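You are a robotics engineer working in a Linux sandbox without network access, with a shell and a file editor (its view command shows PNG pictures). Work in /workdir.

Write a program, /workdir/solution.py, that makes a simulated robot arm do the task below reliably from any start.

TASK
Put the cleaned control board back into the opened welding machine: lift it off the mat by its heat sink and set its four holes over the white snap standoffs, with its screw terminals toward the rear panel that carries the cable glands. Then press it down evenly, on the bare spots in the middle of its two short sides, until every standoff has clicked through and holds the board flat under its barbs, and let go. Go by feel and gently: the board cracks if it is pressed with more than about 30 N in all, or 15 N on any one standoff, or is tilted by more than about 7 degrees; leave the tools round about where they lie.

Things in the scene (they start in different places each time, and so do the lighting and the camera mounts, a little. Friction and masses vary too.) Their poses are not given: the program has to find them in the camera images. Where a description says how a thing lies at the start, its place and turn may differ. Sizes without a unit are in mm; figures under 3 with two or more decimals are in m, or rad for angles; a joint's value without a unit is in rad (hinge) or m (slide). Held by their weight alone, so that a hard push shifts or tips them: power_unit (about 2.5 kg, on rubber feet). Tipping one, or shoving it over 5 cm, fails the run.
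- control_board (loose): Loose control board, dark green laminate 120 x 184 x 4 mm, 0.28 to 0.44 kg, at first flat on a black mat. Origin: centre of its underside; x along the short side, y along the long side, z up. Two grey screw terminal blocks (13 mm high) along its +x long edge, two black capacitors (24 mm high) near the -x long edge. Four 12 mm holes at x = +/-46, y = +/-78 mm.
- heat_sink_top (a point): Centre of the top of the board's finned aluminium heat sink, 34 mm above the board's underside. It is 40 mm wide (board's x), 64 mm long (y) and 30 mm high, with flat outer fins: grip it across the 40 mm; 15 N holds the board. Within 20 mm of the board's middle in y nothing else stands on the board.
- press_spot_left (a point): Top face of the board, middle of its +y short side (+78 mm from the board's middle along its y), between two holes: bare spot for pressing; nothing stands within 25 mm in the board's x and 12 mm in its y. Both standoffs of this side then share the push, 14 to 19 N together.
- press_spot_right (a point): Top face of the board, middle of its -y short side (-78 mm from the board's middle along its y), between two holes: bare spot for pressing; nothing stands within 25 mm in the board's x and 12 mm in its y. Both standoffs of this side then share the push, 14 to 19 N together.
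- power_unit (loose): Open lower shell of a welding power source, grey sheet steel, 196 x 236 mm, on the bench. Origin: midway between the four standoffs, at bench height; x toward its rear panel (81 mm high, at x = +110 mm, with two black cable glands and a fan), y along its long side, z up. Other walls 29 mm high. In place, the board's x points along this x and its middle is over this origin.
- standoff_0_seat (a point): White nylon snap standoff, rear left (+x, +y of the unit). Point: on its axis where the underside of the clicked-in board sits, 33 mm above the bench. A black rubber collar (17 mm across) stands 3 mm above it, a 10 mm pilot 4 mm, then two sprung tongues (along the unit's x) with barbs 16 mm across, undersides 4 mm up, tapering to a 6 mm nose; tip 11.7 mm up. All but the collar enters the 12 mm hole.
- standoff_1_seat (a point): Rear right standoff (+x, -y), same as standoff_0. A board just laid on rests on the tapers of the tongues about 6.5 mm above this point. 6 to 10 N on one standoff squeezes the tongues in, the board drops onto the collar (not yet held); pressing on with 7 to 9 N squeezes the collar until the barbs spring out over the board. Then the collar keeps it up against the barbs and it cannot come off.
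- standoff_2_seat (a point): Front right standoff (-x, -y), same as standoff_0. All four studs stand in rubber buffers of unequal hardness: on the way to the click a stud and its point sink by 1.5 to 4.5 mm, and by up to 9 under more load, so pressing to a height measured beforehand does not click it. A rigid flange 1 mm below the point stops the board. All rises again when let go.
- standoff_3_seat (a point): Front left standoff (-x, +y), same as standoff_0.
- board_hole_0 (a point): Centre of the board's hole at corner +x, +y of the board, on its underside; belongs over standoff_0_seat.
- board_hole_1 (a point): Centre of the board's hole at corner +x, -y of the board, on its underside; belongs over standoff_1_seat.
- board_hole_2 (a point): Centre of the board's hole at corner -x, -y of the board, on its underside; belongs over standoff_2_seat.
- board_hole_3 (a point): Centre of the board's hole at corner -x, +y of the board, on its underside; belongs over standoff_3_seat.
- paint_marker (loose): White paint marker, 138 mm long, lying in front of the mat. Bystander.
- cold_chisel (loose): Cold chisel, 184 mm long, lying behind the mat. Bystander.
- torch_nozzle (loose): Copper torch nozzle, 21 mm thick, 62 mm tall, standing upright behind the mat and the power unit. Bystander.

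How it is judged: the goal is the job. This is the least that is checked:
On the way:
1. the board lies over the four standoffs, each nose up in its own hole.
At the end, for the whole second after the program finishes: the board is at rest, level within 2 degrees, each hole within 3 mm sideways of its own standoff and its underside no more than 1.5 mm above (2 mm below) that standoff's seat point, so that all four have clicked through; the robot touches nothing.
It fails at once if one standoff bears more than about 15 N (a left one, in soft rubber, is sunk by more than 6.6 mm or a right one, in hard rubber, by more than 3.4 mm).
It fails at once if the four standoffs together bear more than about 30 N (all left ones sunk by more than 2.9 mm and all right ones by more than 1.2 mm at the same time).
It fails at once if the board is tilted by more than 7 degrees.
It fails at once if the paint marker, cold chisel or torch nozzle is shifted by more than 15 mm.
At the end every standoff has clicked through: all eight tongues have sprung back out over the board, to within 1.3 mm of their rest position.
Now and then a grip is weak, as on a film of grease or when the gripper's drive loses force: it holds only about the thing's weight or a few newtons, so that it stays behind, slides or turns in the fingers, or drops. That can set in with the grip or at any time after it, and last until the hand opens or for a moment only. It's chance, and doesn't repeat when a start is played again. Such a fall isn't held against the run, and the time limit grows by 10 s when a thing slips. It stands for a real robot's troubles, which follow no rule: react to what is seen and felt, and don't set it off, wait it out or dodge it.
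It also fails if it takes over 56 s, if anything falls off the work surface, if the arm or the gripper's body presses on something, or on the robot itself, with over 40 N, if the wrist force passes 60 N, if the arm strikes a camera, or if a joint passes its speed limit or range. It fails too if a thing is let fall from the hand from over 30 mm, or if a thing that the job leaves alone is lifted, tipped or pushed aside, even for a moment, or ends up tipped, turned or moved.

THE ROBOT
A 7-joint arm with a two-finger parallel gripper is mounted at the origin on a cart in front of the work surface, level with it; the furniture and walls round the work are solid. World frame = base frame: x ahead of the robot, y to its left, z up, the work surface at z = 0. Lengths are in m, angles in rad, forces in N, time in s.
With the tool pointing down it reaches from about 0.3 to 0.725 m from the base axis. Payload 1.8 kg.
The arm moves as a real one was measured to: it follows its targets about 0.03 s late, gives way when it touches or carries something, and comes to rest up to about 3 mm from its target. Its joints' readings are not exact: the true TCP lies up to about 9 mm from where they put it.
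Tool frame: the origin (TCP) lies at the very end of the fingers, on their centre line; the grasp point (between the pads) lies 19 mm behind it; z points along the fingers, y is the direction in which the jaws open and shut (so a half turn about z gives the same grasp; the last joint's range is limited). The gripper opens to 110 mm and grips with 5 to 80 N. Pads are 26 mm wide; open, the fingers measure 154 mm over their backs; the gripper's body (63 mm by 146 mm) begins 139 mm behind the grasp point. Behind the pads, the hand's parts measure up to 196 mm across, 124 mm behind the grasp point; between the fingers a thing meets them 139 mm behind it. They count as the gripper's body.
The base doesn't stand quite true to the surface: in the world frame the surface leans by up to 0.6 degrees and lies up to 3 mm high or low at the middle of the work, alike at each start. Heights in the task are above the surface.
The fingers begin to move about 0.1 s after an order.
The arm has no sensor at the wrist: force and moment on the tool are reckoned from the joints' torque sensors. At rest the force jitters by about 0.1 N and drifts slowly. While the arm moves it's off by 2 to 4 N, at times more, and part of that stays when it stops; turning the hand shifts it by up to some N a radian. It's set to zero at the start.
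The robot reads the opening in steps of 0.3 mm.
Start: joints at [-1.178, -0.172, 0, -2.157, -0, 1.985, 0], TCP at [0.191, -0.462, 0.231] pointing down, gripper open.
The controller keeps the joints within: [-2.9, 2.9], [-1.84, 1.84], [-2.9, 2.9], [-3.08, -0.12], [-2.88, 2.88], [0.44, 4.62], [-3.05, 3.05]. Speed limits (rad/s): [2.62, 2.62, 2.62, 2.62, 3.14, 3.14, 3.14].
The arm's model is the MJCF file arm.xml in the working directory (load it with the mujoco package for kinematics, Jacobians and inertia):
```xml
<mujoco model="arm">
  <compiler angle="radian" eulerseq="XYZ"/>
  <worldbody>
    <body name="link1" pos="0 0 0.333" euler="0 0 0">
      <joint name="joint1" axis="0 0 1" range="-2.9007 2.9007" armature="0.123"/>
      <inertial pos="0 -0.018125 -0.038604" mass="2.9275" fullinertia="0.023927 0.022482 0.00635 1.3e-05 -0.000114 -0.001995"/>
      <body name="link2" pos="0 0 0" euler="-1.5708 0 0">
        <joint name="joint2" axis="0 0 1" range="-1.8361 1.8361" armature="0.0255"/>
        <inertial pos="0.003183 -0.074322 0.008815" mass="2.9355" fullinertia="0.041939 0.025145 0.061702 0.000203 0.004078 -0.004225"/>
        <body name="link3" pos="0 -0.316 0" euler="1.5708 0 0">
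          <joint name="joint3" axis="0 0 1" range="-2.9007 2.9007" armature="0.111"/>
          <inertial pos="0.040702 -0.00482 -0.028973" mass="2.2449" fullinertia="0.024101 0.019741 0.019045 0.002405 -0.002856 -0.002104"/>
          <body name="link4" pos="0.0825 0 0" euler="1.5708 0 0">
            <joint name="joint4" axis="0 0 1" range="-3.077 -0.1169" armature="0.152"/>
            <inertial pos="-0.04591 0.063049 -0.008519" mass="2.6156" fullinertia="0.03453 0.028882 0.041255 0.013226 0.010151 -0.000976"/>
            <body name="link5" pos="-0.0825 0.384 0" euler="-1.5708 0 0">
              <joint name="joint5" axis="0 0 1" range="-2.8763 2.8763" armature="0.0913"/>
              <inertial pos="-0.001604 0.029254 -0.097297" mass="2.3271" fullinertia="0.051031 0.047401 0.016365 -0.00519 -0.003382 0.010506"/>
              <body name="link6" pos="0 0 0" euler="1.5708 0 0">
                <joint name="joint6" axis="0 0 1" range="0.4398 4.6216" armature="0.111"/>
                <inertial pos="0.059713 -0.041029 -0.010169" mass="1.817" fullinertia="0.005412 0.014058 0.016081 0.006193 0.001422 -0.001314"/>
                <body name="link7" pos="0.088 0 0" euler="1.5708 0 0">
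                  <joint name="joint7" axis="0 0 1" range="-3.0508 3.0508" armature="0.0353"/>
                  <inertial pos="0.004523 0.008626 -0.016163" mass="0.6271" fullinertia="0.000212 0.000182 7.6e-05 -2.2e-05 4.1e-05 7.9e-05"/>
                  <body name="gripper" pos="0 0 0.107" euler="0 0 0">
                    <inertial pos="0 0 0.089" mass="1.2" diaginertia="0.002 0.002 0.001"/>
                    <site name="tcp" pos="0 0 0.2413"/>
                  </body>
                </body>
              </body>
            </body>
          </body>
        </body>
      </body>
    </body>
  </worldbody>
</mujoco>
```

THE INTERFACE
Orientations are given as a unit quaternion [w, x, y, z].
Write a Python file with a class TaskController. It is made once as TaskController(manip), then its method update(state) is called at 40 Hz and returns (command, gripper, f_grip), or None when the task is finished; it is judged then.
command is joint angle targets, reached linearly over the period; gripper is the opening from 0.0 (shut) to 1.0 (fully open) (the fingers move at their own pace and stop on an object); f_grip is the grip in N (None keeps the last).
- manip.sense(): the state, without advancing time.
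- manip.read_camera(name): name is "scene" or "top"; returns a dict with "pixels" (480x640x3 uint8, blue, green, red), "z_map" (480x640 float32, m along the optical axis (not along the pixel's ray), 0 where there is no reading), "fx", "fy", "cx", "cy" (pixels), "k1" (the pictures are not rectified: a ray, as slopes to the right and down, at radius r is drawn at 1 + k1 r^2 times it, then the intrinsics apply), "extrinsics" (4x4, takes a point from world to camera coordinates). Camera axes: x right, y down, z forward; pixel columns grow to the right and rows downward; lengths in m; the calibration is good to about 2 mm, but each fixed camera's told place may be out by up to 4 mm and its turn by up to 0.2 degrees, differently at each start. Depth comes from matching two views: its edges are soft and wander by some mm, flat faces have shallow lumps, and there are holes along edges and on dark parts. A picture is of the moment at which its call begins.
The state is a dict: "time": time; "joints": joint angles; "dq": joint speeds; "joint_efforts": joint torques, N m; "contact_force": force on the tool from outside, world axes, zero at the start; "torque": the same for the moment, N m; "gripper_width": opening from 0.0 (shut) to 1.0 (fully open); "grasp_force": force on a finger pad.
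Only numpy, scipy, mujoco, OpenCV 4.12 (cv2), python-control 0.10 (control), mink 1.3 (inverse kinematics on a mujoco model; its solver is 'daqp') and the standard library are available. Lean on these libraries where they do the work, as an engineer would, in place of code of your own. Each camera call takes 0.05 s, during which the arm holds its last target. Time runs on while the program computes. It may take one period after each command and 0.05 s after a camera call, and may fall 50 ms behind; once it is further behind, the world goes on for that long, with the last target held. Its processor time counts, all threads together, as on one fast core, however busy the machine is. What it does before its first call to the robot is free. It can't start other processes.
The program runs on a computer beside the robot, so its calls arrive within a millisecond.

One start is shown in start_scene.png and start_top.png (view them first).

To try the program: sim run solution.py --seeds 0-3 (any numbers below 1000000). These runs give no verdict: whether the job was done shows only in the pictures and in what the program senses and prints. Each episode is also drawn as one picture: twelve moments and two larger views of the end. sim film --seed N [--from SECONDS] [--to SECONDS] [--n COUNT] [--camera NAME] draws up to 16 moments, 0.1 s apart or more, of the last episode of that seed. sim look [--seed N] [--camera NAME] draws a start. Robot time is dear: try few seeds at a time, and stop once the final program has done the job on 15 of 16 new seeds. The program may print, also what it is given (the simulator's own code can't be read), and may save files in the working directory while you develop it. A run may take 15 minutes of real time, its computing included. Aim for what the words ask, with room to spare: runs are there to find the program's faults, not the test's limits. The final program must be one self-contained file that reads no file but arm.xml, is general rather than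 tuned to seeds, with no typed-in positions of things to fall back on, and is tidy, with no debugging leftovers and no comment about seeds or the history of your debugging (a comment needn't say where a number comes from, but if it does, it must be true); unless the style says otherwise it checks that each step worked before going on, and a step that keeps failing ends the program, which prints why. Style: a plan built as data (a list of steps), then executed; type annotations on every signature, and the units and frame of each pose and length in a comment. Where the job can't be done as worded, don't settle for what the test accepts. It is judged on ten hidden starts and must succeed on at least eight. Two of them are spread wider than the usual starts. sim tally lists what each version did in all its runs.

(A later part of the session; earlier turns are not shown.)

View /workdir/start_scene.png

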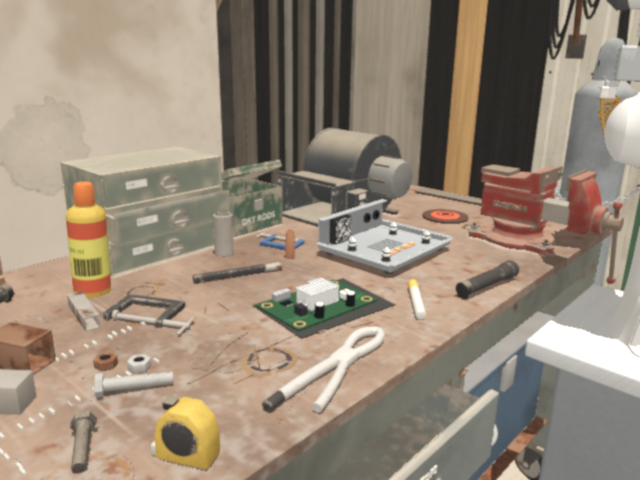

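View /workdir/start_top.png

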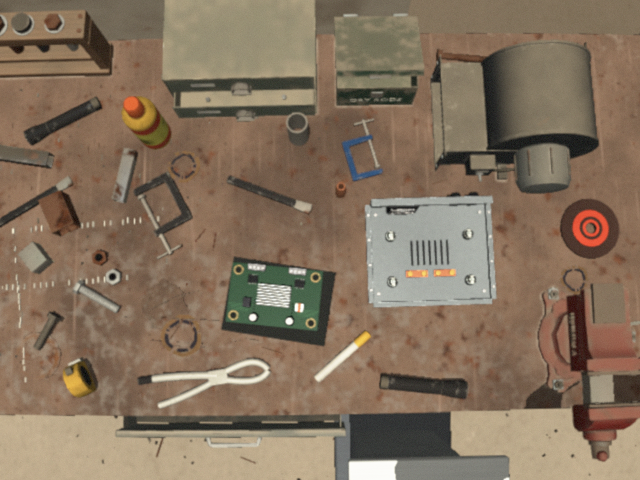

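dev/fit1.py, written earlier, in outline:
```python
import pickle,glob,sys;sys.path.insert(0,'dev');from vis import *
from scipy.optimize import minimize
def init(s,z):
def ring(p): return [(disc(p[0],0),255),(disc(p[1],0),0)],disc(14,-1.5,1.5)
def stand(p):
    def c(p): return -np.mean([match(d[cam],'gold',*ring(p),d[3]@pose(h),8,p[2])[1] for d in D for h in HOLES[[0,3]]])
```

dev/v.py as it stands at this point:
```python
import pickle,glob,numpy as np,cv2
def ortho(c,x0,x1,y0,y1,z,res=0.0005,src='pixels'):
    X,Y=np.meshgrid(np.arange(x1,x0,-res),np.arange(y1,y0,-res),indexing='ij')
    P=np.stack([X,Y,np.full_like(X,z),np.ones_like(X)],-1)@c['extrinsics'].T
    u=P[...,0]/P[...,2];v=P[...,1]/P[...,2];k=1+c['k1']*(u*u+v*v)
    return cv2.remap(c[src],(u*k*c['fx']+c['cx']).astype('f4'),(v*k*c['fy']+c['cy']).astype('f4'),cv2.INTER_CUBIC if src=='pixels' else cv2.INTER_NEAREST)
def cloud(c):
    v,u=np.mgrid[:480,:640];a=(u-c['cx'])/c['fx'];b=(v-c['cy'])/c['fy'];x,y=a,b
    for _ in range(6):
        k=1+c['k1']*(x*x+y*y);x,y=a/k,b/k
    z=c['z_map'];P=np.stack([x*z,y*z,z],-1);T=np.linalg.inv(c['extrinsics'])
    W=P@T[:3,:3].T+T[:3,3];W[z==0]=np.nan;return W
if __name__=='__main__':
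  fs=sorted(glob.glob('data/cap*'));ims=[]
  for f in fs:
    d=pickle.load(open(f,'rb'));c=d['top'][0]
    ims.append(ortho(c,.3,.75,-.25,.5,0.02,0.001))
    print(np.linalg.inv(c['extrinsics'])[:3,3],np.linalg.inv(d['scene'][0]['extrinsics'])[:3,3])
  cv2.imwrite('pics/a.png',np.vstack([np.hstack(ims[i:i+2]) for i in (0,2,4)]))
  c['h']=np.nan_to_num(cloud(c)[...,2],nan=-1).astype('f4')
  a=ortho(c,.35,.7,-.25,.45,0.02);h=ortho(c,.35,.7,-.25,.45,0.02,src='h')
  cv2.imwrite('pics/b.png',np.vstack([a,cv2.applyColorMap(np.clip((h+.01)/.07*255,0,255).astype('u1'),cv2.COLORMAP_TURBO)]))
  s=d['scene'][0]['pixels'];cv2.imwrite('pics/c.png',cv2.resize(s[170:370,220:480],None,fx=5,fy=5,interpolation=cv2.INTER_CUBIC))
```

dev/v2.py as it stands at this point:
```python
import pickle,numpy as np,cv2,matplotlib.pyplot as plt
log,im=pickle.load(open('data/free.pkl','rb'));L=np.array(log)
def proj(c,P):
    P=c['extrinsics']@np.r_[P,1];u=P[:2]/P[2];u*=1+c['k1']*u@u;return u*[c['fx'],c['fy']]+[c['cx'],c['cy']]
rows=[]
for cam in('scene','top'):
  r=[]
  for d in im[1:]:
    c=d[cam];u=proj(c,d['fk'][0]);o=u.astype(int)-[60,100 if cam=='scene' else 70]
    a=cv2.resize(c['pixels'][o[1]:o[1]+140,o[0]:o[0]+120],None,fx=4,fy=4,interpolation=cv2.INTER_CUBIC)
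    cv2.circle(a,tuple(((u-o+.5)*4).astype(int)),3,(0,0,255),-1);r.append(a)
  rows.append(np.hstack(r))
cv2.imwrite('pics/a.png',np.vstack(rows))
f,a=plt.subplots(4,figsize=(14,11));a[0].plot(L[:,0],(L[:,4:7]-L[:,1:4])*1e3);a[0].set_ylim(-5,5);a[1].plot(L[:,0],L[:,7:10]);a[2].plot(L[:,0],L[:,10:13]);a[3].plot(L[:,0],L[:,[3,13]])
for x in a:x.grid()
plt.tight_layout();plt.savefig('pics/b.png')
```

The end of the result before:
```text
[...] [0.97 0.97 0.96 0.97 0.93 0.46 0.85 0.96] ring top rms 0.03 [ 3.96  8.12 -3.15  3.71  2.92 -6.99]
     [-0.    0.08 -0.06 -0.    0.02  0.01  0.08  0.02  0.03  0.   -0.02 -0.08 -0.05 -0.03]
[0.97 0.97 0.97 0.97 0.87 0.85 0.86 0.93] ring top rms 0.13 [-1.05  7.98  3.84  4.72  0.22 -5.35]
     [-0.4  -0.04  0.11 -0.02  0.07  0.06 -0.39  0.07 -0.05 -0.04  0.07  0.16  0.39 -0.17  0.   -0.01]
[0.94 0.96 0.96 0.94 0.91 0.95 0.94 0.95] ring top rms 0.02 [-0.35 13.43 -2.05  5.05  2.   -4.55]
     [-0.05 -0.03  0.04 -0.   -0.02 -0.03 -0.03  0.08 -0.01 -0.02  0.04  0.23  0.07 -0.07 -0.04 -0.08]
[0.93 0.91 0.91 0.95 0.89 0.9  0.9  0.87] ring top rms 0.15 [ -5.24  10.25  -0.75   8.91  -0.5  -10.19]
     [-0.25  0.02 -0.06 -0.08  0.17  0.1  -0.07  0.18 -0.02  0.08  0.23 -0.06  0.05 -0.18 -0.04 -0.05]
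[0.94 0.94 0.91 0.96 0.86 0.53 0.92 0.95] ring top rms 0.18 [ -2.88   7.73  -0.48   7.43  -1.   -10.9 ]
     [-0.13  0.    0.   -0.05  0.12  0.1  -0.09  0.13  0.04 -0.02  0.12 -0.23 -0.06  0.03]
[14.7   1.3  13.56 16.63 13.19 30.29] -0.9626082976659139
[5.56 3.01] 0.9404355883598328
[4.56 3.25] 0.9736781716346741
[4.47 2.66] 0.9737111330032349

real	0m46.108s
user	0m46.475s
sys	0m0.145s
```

```bash
cd /workdir; cat > dev/v4.py <<'E'
import sys;sys.path.insert(0,'dev');from fit1 import *;from v import cloud,ortho
acc=[]
for d in D:
    px=np.array([match(d[0],'gold',*ring([11,5]),d[3]@pose(h),4,.9)[0] for h in HOLES])
    f=lambda x:pose((x[0],x[1],.007),(0,0,x[2]))
    s=least_squares(lambda x:(d[0].project(apply(f(x),HOLES))-px).ravel(),[.5,0,0])
    X,Y=np.meshgrid(np.arange(.1,-.1,-.00025),np.arange(.1,-.1,-.00025),indexing='ij');m=d[0].project(apply(f(s.x),np.stack([X,Y,X*0],-1))).astype('f4')
    acc.append(cv2.remap(d[0].bgr,m,None,cv2.INTER_CUBIC))
c=pickle.load(open(sorted(glob.glob('data/cap*'))[0],'rb'))['top'][0];W=cloud(c)
import matplotlib.pyplot as plt
f,a=plt.subplots(1,2,figsize=(18,8));a[0].imshow(np.clip(np.mean(acc,0),0,255).astype('u1')[...,::-1],extent=(100,-100,-100,100));a[0].grid(alpha=.3)
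k=a[1].scatter(W[::2,::2,1],W[::2,::2,0],c=W[::2,::2,2],vmin=-.01,vmax=.25,s=3,cmap='turbo');plt.colorbar(k);a[1].set_xlim(.8,-.6);a[1].set_ylim(.05,1.1);a[1].grid();plt.tight_layout();plt.savefig('pics/a.png')
E
python dev/v4.py
```

View /workdir/pics/a.png

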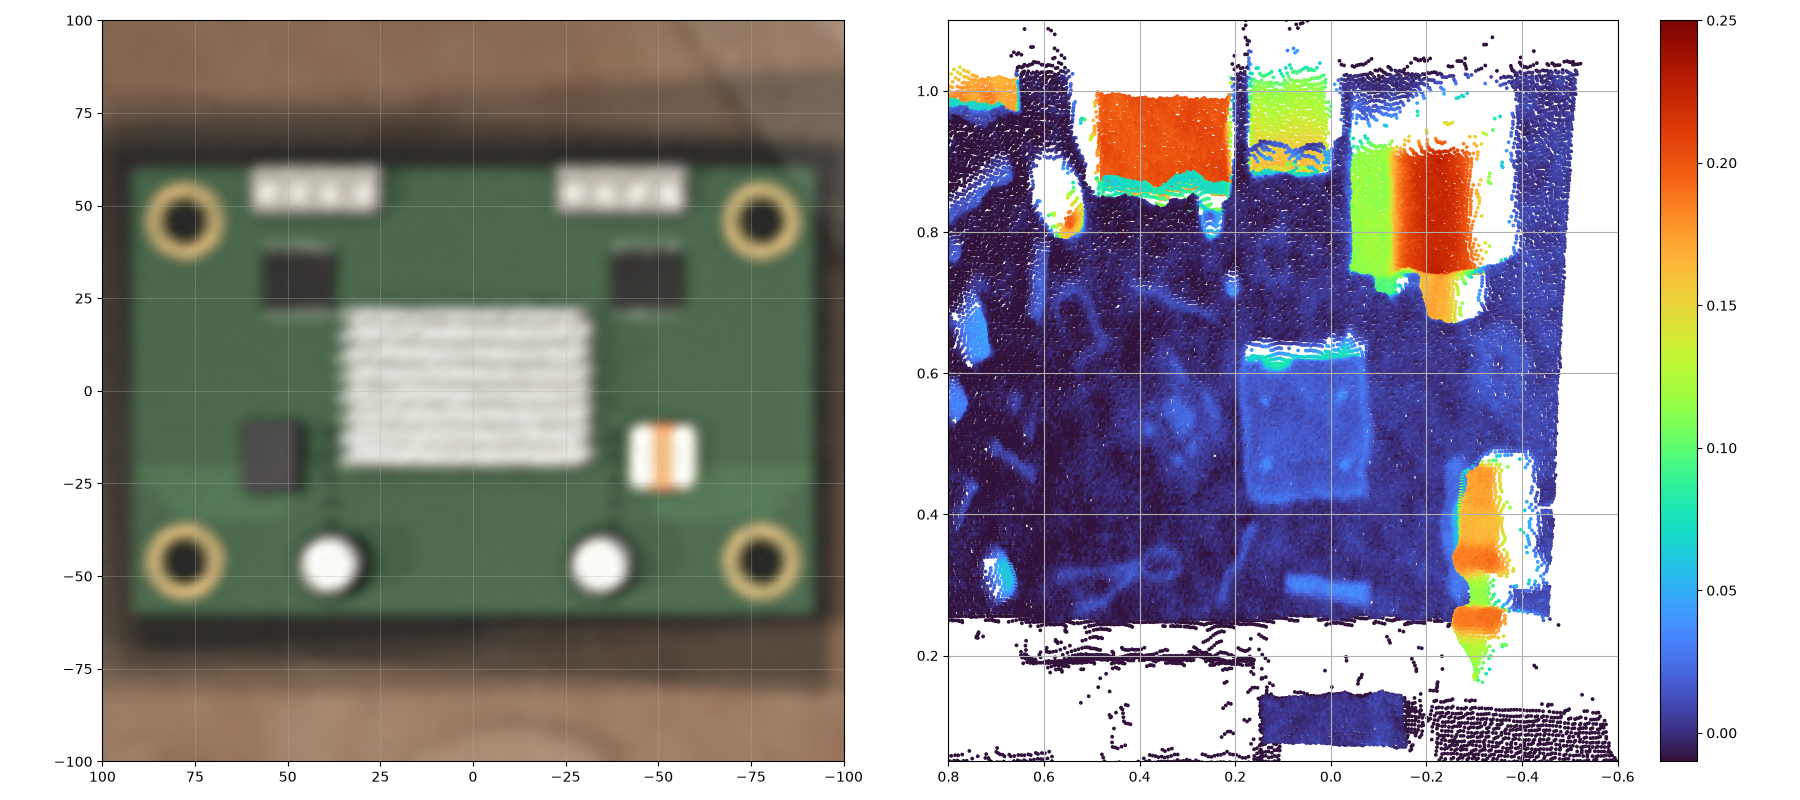

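```bash
cd /workdir; cat > solution.py <<'E'
"""Put the control board back on the welding machine's snap standoffs and click it home.

Units are m, rad, N and s unless a comment says otherwise. A pose is a 4x4 matrix that takes
points from a thing's own frame into one of these frames:
  bench frame  the world as the cameras see it, with z = 0 on the work surface
  arm frame    the world as the joint readings put it (off the bench frame by a measured shift)
The job is the list PLAN at the end of this file; TaskController executes it.
"""
from __future__ import annotations

from collections import Counter, deque
from collections.abc import Callable, Iterator, Sequence
from dataclasses import dataclass
from functools import partial
from typing import Any

import cv2
import mink
import mujoco
import numpy as np
from scipy.optimize import least_squares
from scipy.spatial.transform import Rotation

Array = np.ndarray
Ticks = Iterator[None]  # an action that yields once per control period

DT = 0.025  # s, control period

# Board (m, board frame: origin in the middle of its underside).
BOARD_HALF = np.array([0.060, 0.092])
BOARD_THICKNESS = 0.004
HOLES = np.array([[0.046, 0.078, 0], [0.046, -0.078, 0], [-0.046, -0.078, 0], [-0.046, 0.078, 0]])
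RINGS = HOLES + [0, 0, BOARD_THICKNESS]  # centres of the gold rings round the holes
SINK_WIDTH = 0.040
GRIP_POINT = np.array([0, 0, 0.010])  # where the TCP goes for the grip
PRESS_LEFT = np.array([0, 0.078, BOARD_THICKNESS])
PRESS_RIGHT = np.array([0, -0.078, BOARD_THICKNESS])

# Heights of the board's underside (m, bench frame).
MAT_Z = 0.003
SEAT_Z = 0.033  # clicked in
REST_Z = SEAT_Z + 0.0065  # laid loosely on the tongues
HOVER_Z = SEAT_Z + 0.018  # just clear of the standoffs' tips
LOW_CARRY_Z = 0.058  # clears the low walls and the standoffs
HIGH_CARRY_Z = 0.100  # also clears the rear panel and the nozzle

# Hand.
FULL_OPENING = 0.110  # m
SINK_OPENING = 0.066  # m, leaves room on both sides of the heat sink
GRIP_FORCE = 25.0  # N
TRAVEL_Z = 0.30  # m, arm frame: TCP height that the swing over the bench bends toward

# Forces along the vertical (N), counted from the reading just before the touch.
SET_DOWN_FORCE = 6.5  # the board's weight and a light push
PRESS_FORCE = 22.0


class StepFailed(Exception):
    """A step's check did not pass; the message says why."""


def require(condition: bool, reason: str) -> None:
    if not condition:
        raise StepFailed(reason)


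# ---------------------------------------------------------------------------------- geometry

def pose(position: Sequence[float] | Array = (0, 0, 0),
         rotvec: Sequence[float] | Array = (0, 0, 0)) -> Array:
    """Pose from a position (m) and a rotation vector (rad)."""
    result = np.eye(4)
    result[:3, :3] = Rotation.from_rotvec(rotvec).as_matrix()
    result[:3, 3] = position
    return result


def flat_pose(x: float, y: float, yaw: float, z: float) -> Array:
    """Level pose at x, y, z (m), turned by yaw (rad)."""
    return pose((x, y, z), (0, 0, yaw))


def apply(frame: Array, points: Array) -> Array:
    return points @ frame[:3, :3].T + frame[:3, 3]


def raised(frame: Array, dz: float) -> Array:
    """The pose moved straight up by dz (m)."""
    return pose((0, 0, dz)) @ frame


def yaw_of(frame: Array) -> float:
    return float(np.arctan2(frame[1, 0], frame[0, 0]))


def tilt_of(frame: Array) -> float:
    return float(np.arccos(min(abs(frame[2, 2]), 1.0)))


def levelled(frame: Array, z: float) -> Array:
    """The level pose with the same place and yaw, at height z (m)."""
    return flat_pose(frame[0, 3], frame[1, 3], yaw_of(frame), z)


def wrap(angle: float) -> float:
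    return (angle + np.pi) % (2 * np.pi) - np.pi


def turn_between(start: Array, end: Array) -> Array:
    """Rotation vector (rad, in the poses' common frame) from one orientation to the other."""
    return Rotation.from_matrix(end[:3, :3] @ start[:3, :3].T).as_rotvec()


def blend(start: Array, end: Array, share: float) -> Array:
    """The pose a share of the way along the straight line from start to end."""
    result = pose(rotvec=share * turn_between(start, end)) @ start
    result[:3, 3] = start[:3, 3] + share * (end[:3, 3] - start[:3, 3])
    return result


def hole_errors(board: Array, wanted: Array) -> Array:
    """Offsets (m, 4x3) of the holes of a board pose from those of the wanted pose."""
    return apply(board, HOLES) - apply(wanted, HOLES)


def smooth_shares(duration: float) -> Array:
    """Minimum-jerk progress from 0 to 1, one value per period, over duration (s)."""
    u = np.linspace(0, 1, int(np.ceil(duration / DT)) + 1)[1:]
    return u**3 * (10 - 15 * u + 6 * u**2)


# ------------------------------------------------------------------------------------ vision

@dataclass(frozen=True)
class Sprite:
    """How a thing looks: convex parts (points in m, the thing's frame) painted in order."""
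    channel: str
    background: int
    parts: list[tuple[Array, int]]  # with their shades, 0 to 255
    window: Array  # only the image within the outline of these points is compared


def cylinder(radius: float, bottom: float, top: float, x: float = 0, y: float = 0) -> Array:
    """Outline points (m) of an upright cylinder whose sizes are given in mm."""
    angles = np.linspace(0, 2 * np.pi, 24, endpoint=False)
    return 1e-3 * np.array([[x + radius * np.cos(a), y + radius * np.sin(a), z]
                            for a in angles for z in (bottom, top)])


def box(half_x: float, half_y: float, bottom: float, top: float,
        x: float = 0, y: float = 0) -> Array:
    """Corners (m) of an upright box whose sizes are given in mm."""
    return 1e-3 * np.array([[x + i * half_x, y + j * half_y, z]
                            for i in (-1, 1) for j in (-1, 1) for z in (bottom, top)])


# Origin: the centre of the ring.
RING = Sprite("gold", 0, [(cylinder(11, 0, 0), 255), (cylinder(5, 0, 0), 0)],
              cylinder(14, -1.5, 1.5))

# Board frame: the laminate, then heat sink, terminals, chips, capacitors and two small parts.
BOARD = Sprite("green", 0, [(box(60, 92, 4, 4), 255), (box(20, 32, 4, 34), 0)]
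               + [(part, 0) for side in (-1, 1) for part in (
                   box(6, 18, 4, 17, 53, 41 * side), box(9, 10, 4, 6, 30, 47 * side),
                   cylinder(9, 4, 28, -48, 36 * side), box(9, 9, 4, 16, -18, 53 * side))],
               box(60, 92, 4, 4))

# Origin: the seat point. Rubber buffer, flange, collar, pilot and tongues.
STANDOFF_PARTS = [
    (cylinder(9, -16.5, -5), 30), (cylinder(9, -5, 1), 190), (cylinder(8.5, 2, 3), 30),
    (cylinder(5, 3, 4), 205), (np.vstack([box(8, 3, 4, 4), box(3, 3, 11.7, 11.7)]), 255)]
STANDOFF = {
    "top": Sprite("grey", 205, STANDOFF_PARTS, np.vstack([cylinder(10, -3, -3), cylinder(8, 12, 12)])),
    "scene": Sprite("grey", 205, STANDOFF_PARTS, np.vstack([cylinder(13, -20, -6), cylinder(5, 9, 9)])),
}

# Tool frame: the wedge that the shut fingers make.
FINGERS = Sprite("amber", 0,
                 [(np.vstack([box(14, 1.5, 0, 0), box(13.5, 16.5, -30, -30), box(13, 30, -60, -60)]), 255)],
                 np.vstack([box(22, 12, 8, 8), box(26, 36, -45, -45)]))


@dataclass(frozen=True)
class Sighting:
    view: View
    index: int  # which of the four corners
    pixel: Array


class View:
    """One picture with its camera model; extrinsics takes bench-frame points to the camera."""
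    ZOOM = 4  # sprites are matched at this many samples per pixel

    def __init__(self, name: str, frame: dict[str, Any], extrinsics: Array | None) -> None:
        self.name = name
        self.extrinsics = frame["extrinsics"] if extrinsics is None else extrinsics
        self.focal = np.array([frame["fx"], frame["fy"]])
        self.centre = np.array([frame["cx"], frame["cy"]])
        self.k1 = frame["k1"]
        self.depth = frame["z_map"]
        blue, green, red = cv2.split(frame["pixels"].astype(np.float32))
        total = blue + green + red + 30  # the constant quiets the noise of dark pixels
        self.channels = {"grey": total / 3, "gold": (red - blue) / total,
                         "amber": (green - blue) / total,
                         "green": (green - np.maximum(red, blue)) / total}

    def project(self, points: Array) -> Array:
        """Pixels of bench-frame points (m)."""
        local = apply(self.extrinsics, points)
        slopes = local[..., :2] / local[..., 2:]
        return slopes * (1 + self.k1 * (slopes**2).sum(-1, keepdims=True)) * self.focal + self.centre

    def cloud(self) -> Array:
        """Bench-frame point (m) of each pixel, NaN where there is no depth."""
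        rows, columns = self.depth.shape
        pixels = np.mgrid[:columns, :rows].T.astype(np.float32)
        matrix = np.vstack([np.c_[np.diag(self.focal), self.centre], [0, 0, 1]])
        slopes = cv2.undistortPoints(pixels.reshape(-1, 1, 2), matrix, np.array([self.k1, 0, 0, 0]))
        depth = np.where(self.depth > 0, self.depth, np.nan)[..., None]
        local = np.concatenate([slopes.reshape(rows, columns, 2) * depth, depth], -1)
        return apply(np.linalg.inv(self.extrinsics), local)

    def match(self, sprite: Sprite, guess: Array, reach: int) -> tuple[Array, float]:
        """Pixel of the sprite's origin and its correlation, within reach pixels of a guessed pose."""
        outline = self.project(apply(guess, sprite.window))
        corner = np.floor(outline.min(0)) - 1
        size = ((np.ceil(outline.max(0)) + 1 - corner) * self.ZOOM).astype(int)

        def paint(background: int, parts: list[tuple[Array, int]]) -> Array:
            canvas = np.full(size[::-1], background, np.uint8)
            for points, shade in parts:
                fixed = np.round((self.project(apply(guess, points)) - corner) * self.ZOOM * 16)
                cv2.fillConvexPoly(canvas, cv2.convexHull(fixed.astype(np.int32)), shade, cv2.LINE_AA, 4)
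            return canvas.astype(np.float32)

        template = cv2.GaussianBlur(paint(sprite.background, sprite.parts), (0, 0), 0.8 * self.ZOOM)
        mask = np.round(paint(0, [(sprite.window, 255)]) / 255)
        patch = cv2.warpAffine(self.channels[sprite.channel], np.c_[np.eye(2) / self.ZOOM, corner - reach],
                               tuple(size + 2 * reach * self.ZOOM),
                               flags=cv2.INTER_CUBIC | cv2.WARP_INVERSE_MAP)
        scores = cv2.matchTemplate(patch, template, cv2.TM_CCOEFF_NORMED, mask=mask)
        scores = np.nan_to_num(scores, nan=-1, posinf=-1, neginf=-1)
        _, best, _, (i, j) = cv2.minMaxLoc(scores[1:-1, 1:-1])
        fraction = [np.clip(0.5 * (a - c) / min(a - 2 * b + c, -1e-9), -1, 1)
                    for a, b, c in (scores[j + 1, i:i + 3], scores[j:j + 3, i + 1])]
        shift = (np.array([i, j]) + 1 + fraction) / self.ZOOM - reach
        return self.project(guess[:3, 3]) + shift, best

    def sight(self, sprite: Sprite, guess: Array, corners: Array, reach: int) -> list[Sighting]:
        """The clear sightings of a sprite at the corners (m, own frame) of a thing at a guessed pose."""
        matches = [self.match(sprite, guess @ pose(corner), reach) for corner in corners]
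        return [Sighting(self, index, pixel) for index, (pixel, score) in enumerate(matches) if score > 0.75]


PIXEL_NOISE = 0.2  # pixels, expected error of a sighting


def misfits(sightings: list[Sighting], points: Array) -> Array:
    """Pixel offsets (n x 2) of bench-frame corner points (m) from their sightings."""
    return np.array([s.view.project(points[s.index]) - s.pixel for s in sightings])


def fit_pose(sightings: list[Sighting], corners: Array, guess: Array, spread: Array,
             what: str) -> Array:
    """Pose (bench frame) that explains the sightings, leaving out those that do not agree.

    spread is how far the guess may be off along (m) and about (rad) its own x, y and z.
    """
    def moved(x: Array) -> Array:
        return guess @ pose(x[:3] * spread[:3], x[3:] * spread[3:])

    def residuals(x: Array) -> Array:
        return np.r_[misfits(kept, apply(moved(x), corners)).ravel() / PIXEL_NOISE, x]

    kept = list(sightings)
    while len(kept) >= 3:
        result = moved(least_squares(residuals, np.zeros(6), loss="soft_l1", ftol=1e-4, max_nfev=30).x)
        errors = np.linalg.norm(misfits(kept, apply(result, corners)), axis=1)
        if errors.max() < 4 * PIXEL_NOISE:
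            return result
        kept.pop(int(errors.argmax()))
    raise StepFailed(f"too little of the {what} is in sight")


def fit_plane(points: Array) -> Array:
    """Coefficients a, b, c (m) of z = a x + b y + c through most of the points (m)."""
    design = np.c_[points[:, :2], np.ones(len(points))]
    start = [0, 0, np.median(points[:, 2])]
    return least_squares(lambda p: design @ p - points[:, 2], start, jac=lambda p: design,
                         loss="cauchy", f_scale=0.004, ftol=1e-4).x


def bench_cloud(top: View) -> Array:
    """The top view's points (m, bench frame), heights counted from the fitted work surface."""
    cloud = top.cloud()
    sample = cloud[::8, ::8].reshape(-1, 3)
    a, b, c = fit_plane(sample[np.abs(sample[:, 2]) < 0.03])
    cloud[..., 2] -= a * cloud[..., 0] + b * cloud[..., 1] + c
    return cloud


def find_rectangle(mask: Array, cloud: Array, half: Array, what: str) -> tuple[list[Array], Array]:
    """The blob most like a rectangle of these half sizes (m).

    Returns its two possible level poses, half a turn apart, and its points (bench frame).
    """
    count, labels, stats, _ = cv2.connectedComponentsWithStats(mask.astype(np.uint8))
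    found = []
    for label in range(1, count):
        if stats[label, cv2.CC_STAT_AREA] > 1500:
            points = cloud[(labels == label) & np.isfinite(cloud[..., 2])]
            centre, sides, degrees = cv2.minAreaRect(points[:, :2].astype(np.float32))
            yaw = np.radians(degrees) + (np.pi / 2 if sides[0] > sides[1] else 0)
            found.append((np.abs(np.sort(sides) / (2 * half) - 1).max(), centre, yaw, points))
    require(any(blob[0] < 0.25 for blob in found), f"the {what} is not in the top view")
    _, centre, yaw, points = min(found, key=lambda blob: blob[0])
    return [flat_pose(*centre, yaw + turn, 0) for turn in (0, np.pi)], points


def rough_board(top: View, cloud: Array) -> Array:
    """Board pose (bench frame) to a few mm, from its green laminate; it may lie aslant."""
    green = cv2.blur(top.channels["green"], (3, 3)) > 0.04
    candidates, points = find_rectangle(green, cloud, BOARD_HALF, "board")
    a, b, c = fit_plane(points)
    for candidate in candidates:
        candidate[:3, :3] = Rotation.from_rotvec([np.arctan(b), -np.arctan(a), 0]).as_matrix() @ candidate[:3, :3]
        candidate[2, 3] = a * candidate[0, 3] + b * candidate[1, 3] + c - BOARD_THICKNESS
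    return max(candidates, key=lambda candidate: top.match(BOARD, candidate, 4)[1])


def rough_unit(top: View, cloud: Array) -> Array:
    """Pose (bench frame) of the middle of the four seats to a few mm, from the grey shell."""
    shell = (np.abs(top.channels["gold"]) < 0.05) & (top.channels["green"] < 0.04)
    shell &= (cloud[..., 2] > 0.008) & (cloud[..., 2] < 0.1)
    shell = cv2.morphologyEx(shell.astype(np.uint8), cv2.MORPH_CLOSE, np.ones((3, 3)))
    shell = cv2.morphologyEx(shell, cv2.MORPH_OPEN, np.ones((9, 9)))
    candidates, points = find_rectangle(shell, cloud, np.array([0.108, 0.125]), "power unit")
    panel = points[points[:, 2] > 0.045]
    require(len(panel) > 20, "the power unit's rear panel is not in the top view")
    outline = max(candidates, key=lambda c: apply(np.linalg.inv(c), panel)[:, 0].mean())
    return outline @ pose((-0.013, 0, SEAT_Z))  # the seats lie forward of the shell's middle


class Eyes:
    """The two cameras, brought into agreement with each other by the first survey."""

    def __init__(self, manip: Any) -> None:
        self.manip = manip
        self.extrinsics: dict[str, Array] = {}

    def look(self) -> list[View]:
        """Fresh top and scene views."""
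        frames = {name: self.manip.read_camera(name) for name in ("top", "scene")}
        return [View(name, frame, self.extrinsics.get(name)) for name, frame in frames.items()]

    def survey(self) -> tuple[Array, Array, Array]:
        """Poses of the board on its mat and of the seats, and the bench's points (bench frame)."""
        self.extrinsics = {}
        top, scene = views = self.look()
        cloud = bench_cloud(top)
        level = np.array([0.01, 0.01, 0.003, 0.005, 0.005, 0.05])  # m and rad
        board = levelled(rough_board(top, cloud), MAT_Z)
        board = fit_pose(top.sight(RING, board, RINGS, 8), RINGS, board, level, "board")
        seats = rough_unit(top, cloud)
        seats = fit_pose(top.sight(STANDOFF["top"], seats, HOLES, 10), HOLES, seats, level, "power unit")
        board, seats = levelled(board, MAT_Z), levelled(seats, SEAT_Z)
        rings = top.sight(RING, board, RINGS, 2) + scene.sight(RING, board, RINGS, 9)
        studs = top.sight(STANDOFF["top"], seats, HOLES, 2) + scene.sight(STANDOFF["scene"], seats, HOLES, 9)
        require(len(rings) >= 5 and len(studs) >= 6, "the scene camera sees too little of the parts")

        # Adjust both things in the plane and both cameras in space until all sightings agree.
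        told = [view.extrinsics for view in views]
        pivot = pose((board[:3, 3] + seats[:3, 3]) / 2)
        camera_spread = np.repeat([0.006, 0.008], 3)  # m and rad

        def adjust(x: Array) -> tuple[Array, Array]:
            for view, extrinsics, change in zip(views, told, x[6:].reshape(2, 6) * camera_spread):
                view.extrinsics = extrinsics @ pivot @ pose(change[:3], change[3:]) @ np.linalg.inv(pivot)
            return board @ flat_pose(*x[:3] * 0.01, 0), seats @ flat_pose(*x[3:6] * 0.01, 0)

        def residuals(x: Array) -> Array:
            new_board, new_seats = adjust(x)
            errors = np.r_[misfits(rings, apply(new_board, RINGS)), misfits(studs, apply(new_seats, HOLES))]
            return np.r_[errors.ravel() / PIXEL_NOISE, x[6:]]

        fit = least_squares(residuals, np.zeros(18), loss="soft_l1", ftol=1e-4, max_nfev=40)
        require(np.percentile(np.abs(fit.fun), 80) < 2, "the two cameras do not agree")
        new_board, new_seats = adjust(fit.x)
        self.extrinsics = {view.name: view.extrinsics for view in views}
        return new_board, new_seats, cloud[::2, ::2].reshape(-1, 3)

    def track_board(self, guess: Array, views: list[View] | None = None) -> Array:
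        """Board pose (bench frame) from the rings in sight near a guessed pose."""
        views = views or self.look()
        spread = np.repeat([0.01, 0.03], 3)  # m and rad
        rings = [s for view in views for s in view.sight(RING, guess, RINGS, 9)]
        return fit_pose(rings, RINGS, guess, spread, "board")

    def find_board(self) -> Array:
        """Board pose (bench frame) wherever it lies, with the arm out of the way."""
        views = self.look()
        return self.track_board(rough_board(views[0], bench_cloud(views[0])), views)

    def finger_shift(self, guess: Array, spread: Array, names: tuple[str, ...]) -> Array:
        """Shift (m, bench frame) of the shut fingers from a guessed tool pose, seen by these cameras.

        spread is how far the guess may be off along the tool's own axes (m).
        """
        sightings = []
        for view in self.look():
            if view.name in names:
                pixel, score = view.match(FINGERS, guess, 14)
                require(score > 0.75, f"the fingers are not in the {view.name} view")
                sightings.append(Sighting(view, 0, pixel))

        def residuals(x: Array) -> Array:
            return np.r_[misfits(sightings, apply(guess, spread * x[None])).ravel() / (2 * PIXEL_NOISE), x]

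        fit = least_squares(residuals, np.zeros(3))
        require(np.abs(fit.fun).max() < 6, "the fingers are not where the joints put them")
        return guess[:3, :3] @ (spread * fit.x)


# --------------------------------------------------------------------------------------- arm

class Arm:
    """Motion and touch. Tool poses taken and given are in the bench frame."""

    def __init__(self) -> None:
        model = mujoco.MjModel.from_xml_path("arm.xml")
        self.configuration = mink.Configuration(model)
        self.tool_task = mink.FrameTask("tcp", "site", position_cost=1.0, orientation_cost=0.5)
        self.elbow_task = mink.PostureTask(model, cost=[0, 0, 0.1, 0, 0, 0, 0])  # elbow upright
        self.elbow_task.set_target(np.zeros(7))
        self.limits = [mink.ConfigurationLimit(model, min_distance_from_limits=0.03)]
        self.shift = np.zeros(3)  # m, from the arm frame to the bench frame
        self.state: dict[str, Any] = {}
        self.joints = np.zeros(7)  # rad, where the joints should be
        self.trim = np.zeros(7)  # rad, added to the targets to make up for sag and friction
        self.sent: deque[Array] = deque(maxlen=3)  # the oldest is what the arm should have reached
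        self.opening = FULL_OPENING  # m, ordered
        self.watch: Callable[[], None] | None = None  # a check made every period

    @property
    def width(self) -> float:
        """Measured opening (m)."""
        return self.state["gripper_width"] * FULL_OPENING

    @property
    def lift_force(self) -> float:
        """Upward force on the tool (N)."""
        return float(self.state["contact_force"][2])

    def tool_at(self, joints: Array) -> Array:
        self.configuration.update(joints)
        return pose(self.shift) @ self.configuration.get_transform_frame_to_world("tcp", "site").as_matrix()

    def tool(self) -> Array:
        """Tool pose by the joint readings."""
        return self.tool_at(self.state["joints"])

    def goal(self) -> Array:
        """Tool pose last ordered."""
        return self.tool_at(self.joints)

    def solve(self, tool: Array, seed: Array) -> Array:
        """Joint angles near the seed (rad) that give a tool pose."""
        self.configuration.update(seed)
        self.tool_task.set_target(mink.SE3.from_matrix(pose(-self.shift) @ tool))
        for _ in range(60):
            velocity = mink.solve_ik(self.configuration, [self.tool_task, self.elbow_task], 1.0, "daqp",
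                                     damping=1e-4, limits=self.limits)
            self.configuration.integrate_inplace(velocity / max(1.0, np.abs(velocity).max() / 0.3), 1.0)
            if np.abs(self.tool_task.compute_error(self.configuration)).max() < 5e-5:
                return self.configuration.q.copy()
        raise StepFailed(f"the arm cannot reach {np.round(tool[:3, 3], 3)}")

    def tick(self, trimming: bool = False) -> Ticks:
        """Let one period pass; trimming slowly takes out what the joints fall short by."""
        if trimming and self.sent:
            self.trim = np.clip(self.trim + 0.1 * (self.sent[0] - self.state["joints"]), -0.01, 0.01)
        self.sent.append(self.joints)
        yield
        if self.watch:
            self.watch()

    def wait(self, duration: float, trimming: bool = False) -> Ticks:
        for _ in range(round(duration / DT)):
            yield from self.tick(trimming)

    def swing(self, end: Array) -> Ticks:
        """Long move to joint angles (rad), arching over whatever stands on the bench."""
        knots = [self.joints, end]
        for place, joints in ((1, self.joints), (2, end)):
            tool = self.tool_at(joints)
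            knots.insert(place, self.solve(raised(tool, max(0.0, TRAVEL_Z - tool[2, 3])), joints))
        duration = max(1.2, 1.4 * np.abs(end - self.joints).max())
        for u in smooth_shares(duration):
            self.joints = np.array([(1 - u)**3, 3 * u * (1 - u)**2, 3 * u**2 * (1 - u), u**3]) @ knots
            yield from self.tick()

    def move(self, end: Array, speed: float = 0.15, max_force: float = 20.0) -> Ticks:
        """Straight move at a mean speed (m/s); fails if the tool meets more than max_force (N)."""
        start = self.goal()
        force = self.state["contact_force"]
        duration = max(0.3, 0.15 + np.linalg.norm(end[:3, 3] - start[:3, 3]) / speed,
                       np.linalg.norm(turn_between(start, end)) / 0.6)
        for share in smooth_shares(duration):
            self.joints = self.solve(blend(start, end, share), self.joints)
            yield from self.tick()
            require(np.linalg.norm(self.state["contact_force"] - force) < max_force, "the hand met something")

    def feel_down(self, travel: float, speed: float, force: float, free: float) -> Ticks:
        """Creep down (m/s) until pushed back by force (N), at most by travel (m).

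        The first stretch, free (m), is through the air and gives the force's zero.
        Afterwards self.trace holds a row of tool height (m) and force (N) for each period.
        """
        start = self.goal()
        heights, forces = [], []
        zero = 0.0
        for depth in np.arange(speed * DT, travel, speed * DT):
            self.joints = self.solve(raised(start, -depth), self.joints)
            yield from self.tick(trimming=depth < free)
            heights.append(self.tool()[2, 3])
            forces.append(self.lift_force)
            if depth < free:
                zero = np.mean(forces[len(forces) // 4:])
            if np.mean(forces[-2:]) - zero > force:
                break
        self.trace = np.c_[heights, np.array(forces) - zero]

    def set_opening(self, opening: float) -> Ticks:
        """Order an opening (m) and give the fingers time to get there."""
        self.opening = opening
        yield from self.wait(0.5)


# --------------------------------------------------------------------------------------- job

class Job:
    """The steps' actions and what they have found out. All poses are in the bench frame."""

    def __init__(self, manip: Any) -> None:
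        self.arm = Arm()
        self.eyes = Eyes(manip)
        self.arm.state = manip.sense()
        self.home = self.arm.joints = np.array(self.arm.state["joints"])  # rad, clear of both views
        self.board = np.eye(4)  # where the board was last seen
        self.mat = np.eye(4)  # where it lay at first
        self.seats = np.eye(4)  # where it belongs
        self.bench = np.zeros((0, 3))  # m, points on the bench and what stands on it
        self.grip = np.eye(4)  # tool pose in the board's frame

    def held_board(self) -> Array:
        """Board pose by the joint readings, while it is in the hand."""
        return self.arm.tool() @ np.linalg.inv(self.grip)

    def move_board(self, board: Array, speed: float) -> Ticks:
        yield from self.arm.move(board @ self.grip, speed)

    def check_grip(self) -> None:
        require(abs(self.arm.width - SINK_WIDTH) < 0.004, "the heat sink is not between the fingers")

    def check_held(self) -> Ticks:
        """Look at the board in the hand and note how it sits there; fails if it has slipped."""
        yield from self.arm.wait(0.3, trimming=True)
        expected = self.held_board()
        self.board = self.eyes.track_board(expected)
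        self.grip = np.linalg.inv(self.board) @ self.arm.tool()
        require(np.abs(hole_errors(self.board, expected)).max() < 0.008, "the board has slipped in the hand")

    def survey(self) -> Ticks:
        self.board, self.seats, self.bench = self.eyes.survey()
        self.mat = self.board
        yield

    def find_board(self) -> Ticks:
        self.board = self.eyes.find_board()
        yield

    def find_hand(self) -> Ticks:
        """Show the shut fingers to both cameras above the board, to learn where they really are."""
        def wrist_angles(turn: float) -> Array:
            """Last joint (rad) at the board and at the seats, for a tool yaw of turn to the board."""
            yaw = wrap(yaw_of(self.board) + turn - azimuths[0]) + azimuths[0]
            return azimuths - [yaw, yaw + wrap(yaw_of(self.seats) - yaw_of(self.board))]

        azimuths = np.array([np.arctan2(p[1, 3], p[0, 3]) for p in (self.board, self.seats)])
        turn = min((np.pi / 2, -np.pi / 2), key=lambda t: np.abs(wrist_angles(t)).max())
        self.grip = pose(GRIP_POINT, (0, 0, turn)) @ pose(rotvec=(np.pi, 0, 0))
        seed = np.r_[azimuths[0], self.home[1:6], wrist_angles(turn)[0]]

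        # Lean the hand sideways off the top camera's line of sight, so that it hides no finger.
        tool = levelled(self.board, self.board[2, 3] + 0.07) @ self.grip
        sight = np.linalg.inv(self.eyes.extrinsics["top"])[:3, 3] - tool[:3, 3]
        lean = (0.5 - np.arctan2(sight @ self.board[:3, 1], sight[2])) * self.board[:3, 0]
        tool[:3, :3] = Rotation.from_rotvec(lean).as_matrix() @ tool[:3, :3]
        self.arm.opening = 0.0
        yield from self.arm.swing(self.arm.solve(tool, seed))
        yield from self.arm.wait(0.25)
        self.arm.shift = self.arm.shift + self.eyes.finger_shift(self.arm.tool(), np.full(3, 0.01), ("top", "scene"))

    def grasp(self) -> Ticks:
        self.arm.opening = SINK_OPENING
        yield from self.move_board(self.board @ pose((0, 0, 0.04)), 0.15)
        yield from self.arm.wait(0.15, trimming=True)
        yield from self.arm.move(self.board @ self.grip, 0.05, max_force=12.0)
        yield from self.arm.wait(0.2, trimming=True)
        yield from self.arm.set_opening(0.0)
        self.check_grip()

    def lift(self) -> Ticks:
        self.arm.watch = self.check_grip
        yield from self.move_board(raised(self.board, 0.02), 0.05)
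        yield from self.check_held()

    def carry_height(self, start: Array, end: Array) -> float:
        """Height of the board's underside (m) that clears all that stands on its way."""
        def within(frame: Array, points: Array, half: Array) -> Array:
            return (np.abs(apply(np.linalg.inv(frame), points)[:, :2]) < half).all(1)

        tall = self.bench[self.bench[:, 2] > 0.022]
        tall = tall[~within(self.mat, tall, BOARD_HALF + 0.005) & ~within(self.seats, tall, np.array([0.115, 0.145]))]
        panel = np.array([[x, y, 0] for x in (0.095, 0.125) for y in np.linspace(-0.125, 0.125, 26)])
        tall = np.vstack([tall, apply(self.seats, panel)])
        blocked = any(within(blend(start, end, share), tall, BOARD_HALF + 0.015).any()
                      for share in np.linspace(0, 1, 20))
        return HIGH_CARRY_Z if blocked else LOW_CARRY_Z

    def carry_to(self, place: Array) -> Ticks:
        start = self.held_board()
        height = max(self.carry_height(start, place), start[2, 3])
        yield from self.move_board(levelled(start, height), 0.08)
        yield from self.move_board(levelled(place, height), 0.18)

    def carry(self) -> Ticks:
        yield from self.carry_to(self.seats)
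        yield from self.check_held()

    def align(self) -> Ticks:
        """Hover over the standoffs and correct by sight until each hole is over its nose."""
        hover = levelled(self.seats, HOVER_Z)
        for _ in range(5):
            yield from self.move_board(hover, 0.06)
            yield from self.check_held()
            if np.abs(hole_errors(self.board, hover)).max() < 0.0009:
                return
        raise StepFailed("the holes do not come to rest over the standoffs")

    def check_on_noses(self) -> None:
        errors = hole_errors(self.board, levelled(self.seats, REST_Z))
        require(np.abs(errors[:, :2]).max() < 0.0035 and errors[:, 2].max() < 0.003,
                "a nose is not in its hole")

    def set_down(self) -> Ticks:
        drop = HOVER_Z - REST_Z
        yield from self.arm.feel_down(drop + 0.003, 0.008, SET_DOWN_FORCE, free=0.005)
        yield from self.arm.wait(0.1)
        self.board = self.eyes.track_board(self.held_board())
        self.check_on_noses()

    def let_go(self) -> Ticks:
        self.arm.watch = None
        yield from self.arm.set_opening(SINK_OPENING)
        yield from self.arm.move(self.arm.goal() @ pose((0, 0, -0.045)), 0.08)

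    def release(self) -> Ticks:
        # The grip has centred the hand on the heat sink, which pins the shift down at this place.
        self.arm.shift = self.arm.shift + apply(self.board, GRIP_POINT) - self.arm.tool()[:3, 3]
        self.grip[:3, 3] = GRIP_POINT
        yield from self.let_go()
        self.board = self.eyes.track_board(levelled(self.seats, REST_Z))
        self.check_on_noses()

    def press(self, spot: Array) -> Ticks:
        """Press on a spot (m, board frame) with the shut fingers until its two standoffs click."""
        touch = levelled(self.seats, REST_Z) @ pose(spot - GRIP_POINT) @ self.grip
        self.arm.opening = 0.0
        yield from self.arm.move(raised(touch, 0.045))
        yield from self.arm.wait(0.15, trimming=True)
        spread = np.array([0.004, 0.0007, 0.004])  # m, tool frame
        self.arm.shift = self.arm.shift + self.eyes.finger_shift(self.arm.tool(), spread, ("scene",))
        yield from self.arm.move(raised(touch, 0.009), 0.07)
        yield from self.arm.feel_down(0.032, 0.006, PRESS_FORCE, free=0.006)
        yield from self.arm.wait(0.2)
        yield from self.arm.move(raised(touch, 0.0), 0.008, max_force=40.0)
        yield from self.arm.move(raised(touch, 0.045), 0.06, max_force=40.0)

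    def park(self) -> Ticks:
        yield from self.arm.swing(self.home)
        yield from self.arm.wait(0.2)


@dataclass(frozen=True)
class Step:
    name: str
    action: Callable[[Job], Ticks]  # raises StepFailed if its check does not pass


PLAN = [
    Step("survey", Job.survey),
    Step("find the hand", Job.find_hand),
    Step("grasp", Job.grasp),
    Step("lift", Job.lift),
    Step("carry", Job.carry),
    Step("align", Job.align),
    Step("set down", Job.set_down),
    Step("release", Job.release),
    Step("press left", partial(Job.press, spot=PRESS_LEFT)),
    Step("press right", partial(Job.press, spot=PRESS_RIGHT)),
]


class TaskController:
    def __init__(self, manip: Any) -> None:
        cv2.setNumThreads(1)
        self.job = Job(manip)
        self.ticks = self.execute()

    def execute(self) -> Ticks:
        for step in PLAN:
            try:
                yield from step.action(self.job)
                print(f"{self.job.arm.state['time']:5.1f} s  {step.name}: done")
            except StepFailed as failure:
                print(step.name, failure)
                return

    def update(self, state: dict[str, Any]) -> tuple[Array, float, float] | None:
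        arm = self.job.arm
        arm.state = state
        try:
            next(self.ticks)
        except StopIteration:
            return None
        return arm.joints + arm.trim, arm.opening / FULL_OPENING, GRIP_FORCE
E
cat > dev/off.py <<'E'
import sys,glob,pickle,time;sys.path.insert(0,'.');import solution as S,numpy as np
np.set_printoptions(precision=2,suppress=True,linewidth=170)
class M:
    def __init__(s,d):s.d=d
    def read_camera(s,n):return s.d[n][0]
    def sense(s):return s.d['state']
f=lambda T:np.r_[T[:3,3]*1e3,np.degrees([S.yaw_of(T),S.tilt_of(T)])]
for fn in sorted(glob.glob('data/cap*')):
    j=S.Job(M(pickle.load(open(fn,'rb'))));e=j.eyes
    top=e.look()[0];c=S.bench_cloud(top);rb,ru=S.rough_board(top,c),S.rough_unit(top,c)
    t=time.process_time();next(j.survey());t1=time.process_time();b=e.track_board(j.board);t2=time.process_time();b2=e.find_board()
    print(f(j.board),f(j.seats),'rough',f(np.linalg.inv(j.board)@rb),f(np.linalg.inv(j.seats)@ru));print('   ',f(np.linalg.inv(j.board)@b),f(np.linalg.inv(j.board)@b2),'%.2f %.2f'%(t1-t,t2-t1),j.carry_height(j.board,j.seats))
    qs=[];g=j.find_hand()
    try:
        for _ in g:qs.append(j.arm.joints)
    except S.StepFailed as x:pass
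    P=np.array([j.arm.tool_at(q)[:3,3] for q in qs]);print('   ',len(qs)/40,qs[-1],np.abs(np.diff(qs,axis=0)).max(0)*40,'z over vise',P[(P[:,1]>-.4)&(P[:,1]<-.2),2].min(),'z y<.2',P[P[:,1]<.15,2].min())
E
python dev/off.py
```

```text
[535.62 319.32   3.   -37.08   0.  ] [515.13  56.82  33.     2.04   0.  ] rough [ 1.68 -1.76  0.08 -0.02  1.88] [ 0.35 -4.4   0.    0.1   0.  ]
    [-0.01 -0.    0.03 -0.01  0.02] [-0.01 -0.01  0.06 -0.01  0.06] 0.25 0.04 0.1
    2.725 [ 0.56  0.12 -0.   -2.39  1.47  2.93 -1.77] [1.91 0.42 0.   0.35 1.4  1.04 1.67] z over vise 0.26143698093511925 z y<.2 0.2303828517956298
[488.2  266.95   3.     6.03   0.  ] [514.92 -44.19  33.     3.36   0.  ] rough [ 4.54  0.75 -0.15  0.05  1.04] [ 4.37 -2.01  0.    0.1   0.  ]
    [-0.01  0.01  0.1  -0.01  0.1 ] [-0.01  0.01  0.14 -0.01  0.12] 0.22 0.04 0.058
    3.05 [ 0.26  0.13  0.   -2.29  0.78  2.35 -1.99] [1.42 0.3  0.   0.25 0.69 0.47 1.85] z over vise 0.2598779888800161 z y<.2 0.2102996949553849
[505.02 342.3    3.   -24.34   0.  ] [539.43 112.94  33.    10.25   0.  ] rough [-2.5   0.73  0.75 -0.12  0.59] [-1.45  1.83  0.    0.04  0.  ]
    [-0.02 -0.01  0.2  -0.03  0.32] [-0.01 -0.02  0.21 -0.03  0.31] 0.21 0.04 0.058
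    2.85 [ 0.53  0.1  -0.   -2.41  1.34  2.78 -1.84] [1.8  0.37 0.   0.34 1.21 0.85 1.69] z over vise 0.2608216347534259 z y<.2 0.23038494283083447
[441.09 315.09   3.   -18.7    0.  ] [518.17 -36.31  33.    -9.23   0.  ] rough [2.34 0.17 1.58 0.18 0.35] [ 3.64 -4.63  0.   -0.44  0.  ]
    [ 0.   -0.01  0.14 -0.03  0.34] [-0.   -0.    0.15 -0.02  0.33] 0.21 0.04 0.058
    2.875 [ 0.52 -0.06 -0.   -2.59  1.25  2.74 -1.86] [1.77 0.33 0.   0.5  1.12 0.79 1.7 ] z over vise 0.2619052879417544 z y<.2 0.23038643036190487
[532.53 249.11   3.   -33.54   0.  ] [512.68 -58.8   33.    -4.85   0.  ] rough [-1.31 -1.75 -1.24 -0.52  2.52] [-4.02 -3.77  0.   -0.35  0.  ]
    [ 0.01 -0.    0.01 -0.    0.22] [ 0.01 -0.    0.01 -0.01  0.15] 0.22 0.03 0.058
    2.725 [ 0.38  0.05 -0.   -2.47  1.25  2.8  -1.75] [1.72 0.37 0.   0.41 1.18 0.9  1.68] z over vise 0.2621858652846338 z y<.2 0.22712093766784355
[491.52 288.06   3.   -15.88   0.  ] [524.03 -50.1   33.    -9.5    0.  ] rough [-0.88 -0.18 -0.09  0.09  1.96] [-1.67 -4.09  0.    0.35  0.  ]
    [ 0.   -0.   -0.02  0.01  0.04] [ 0.01 -0.01  0.03  0.01  0.12] 0.23 0.03 0.058
    2.85 [ 0.38  0.04 -0.   -2.46  1.09  2.63 -1.85] [1.64 0.33 0.   0.37 0.99 0.7  1.75] z over vise 0.2612870305257627 z y<.2 0.22640945525740538
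```

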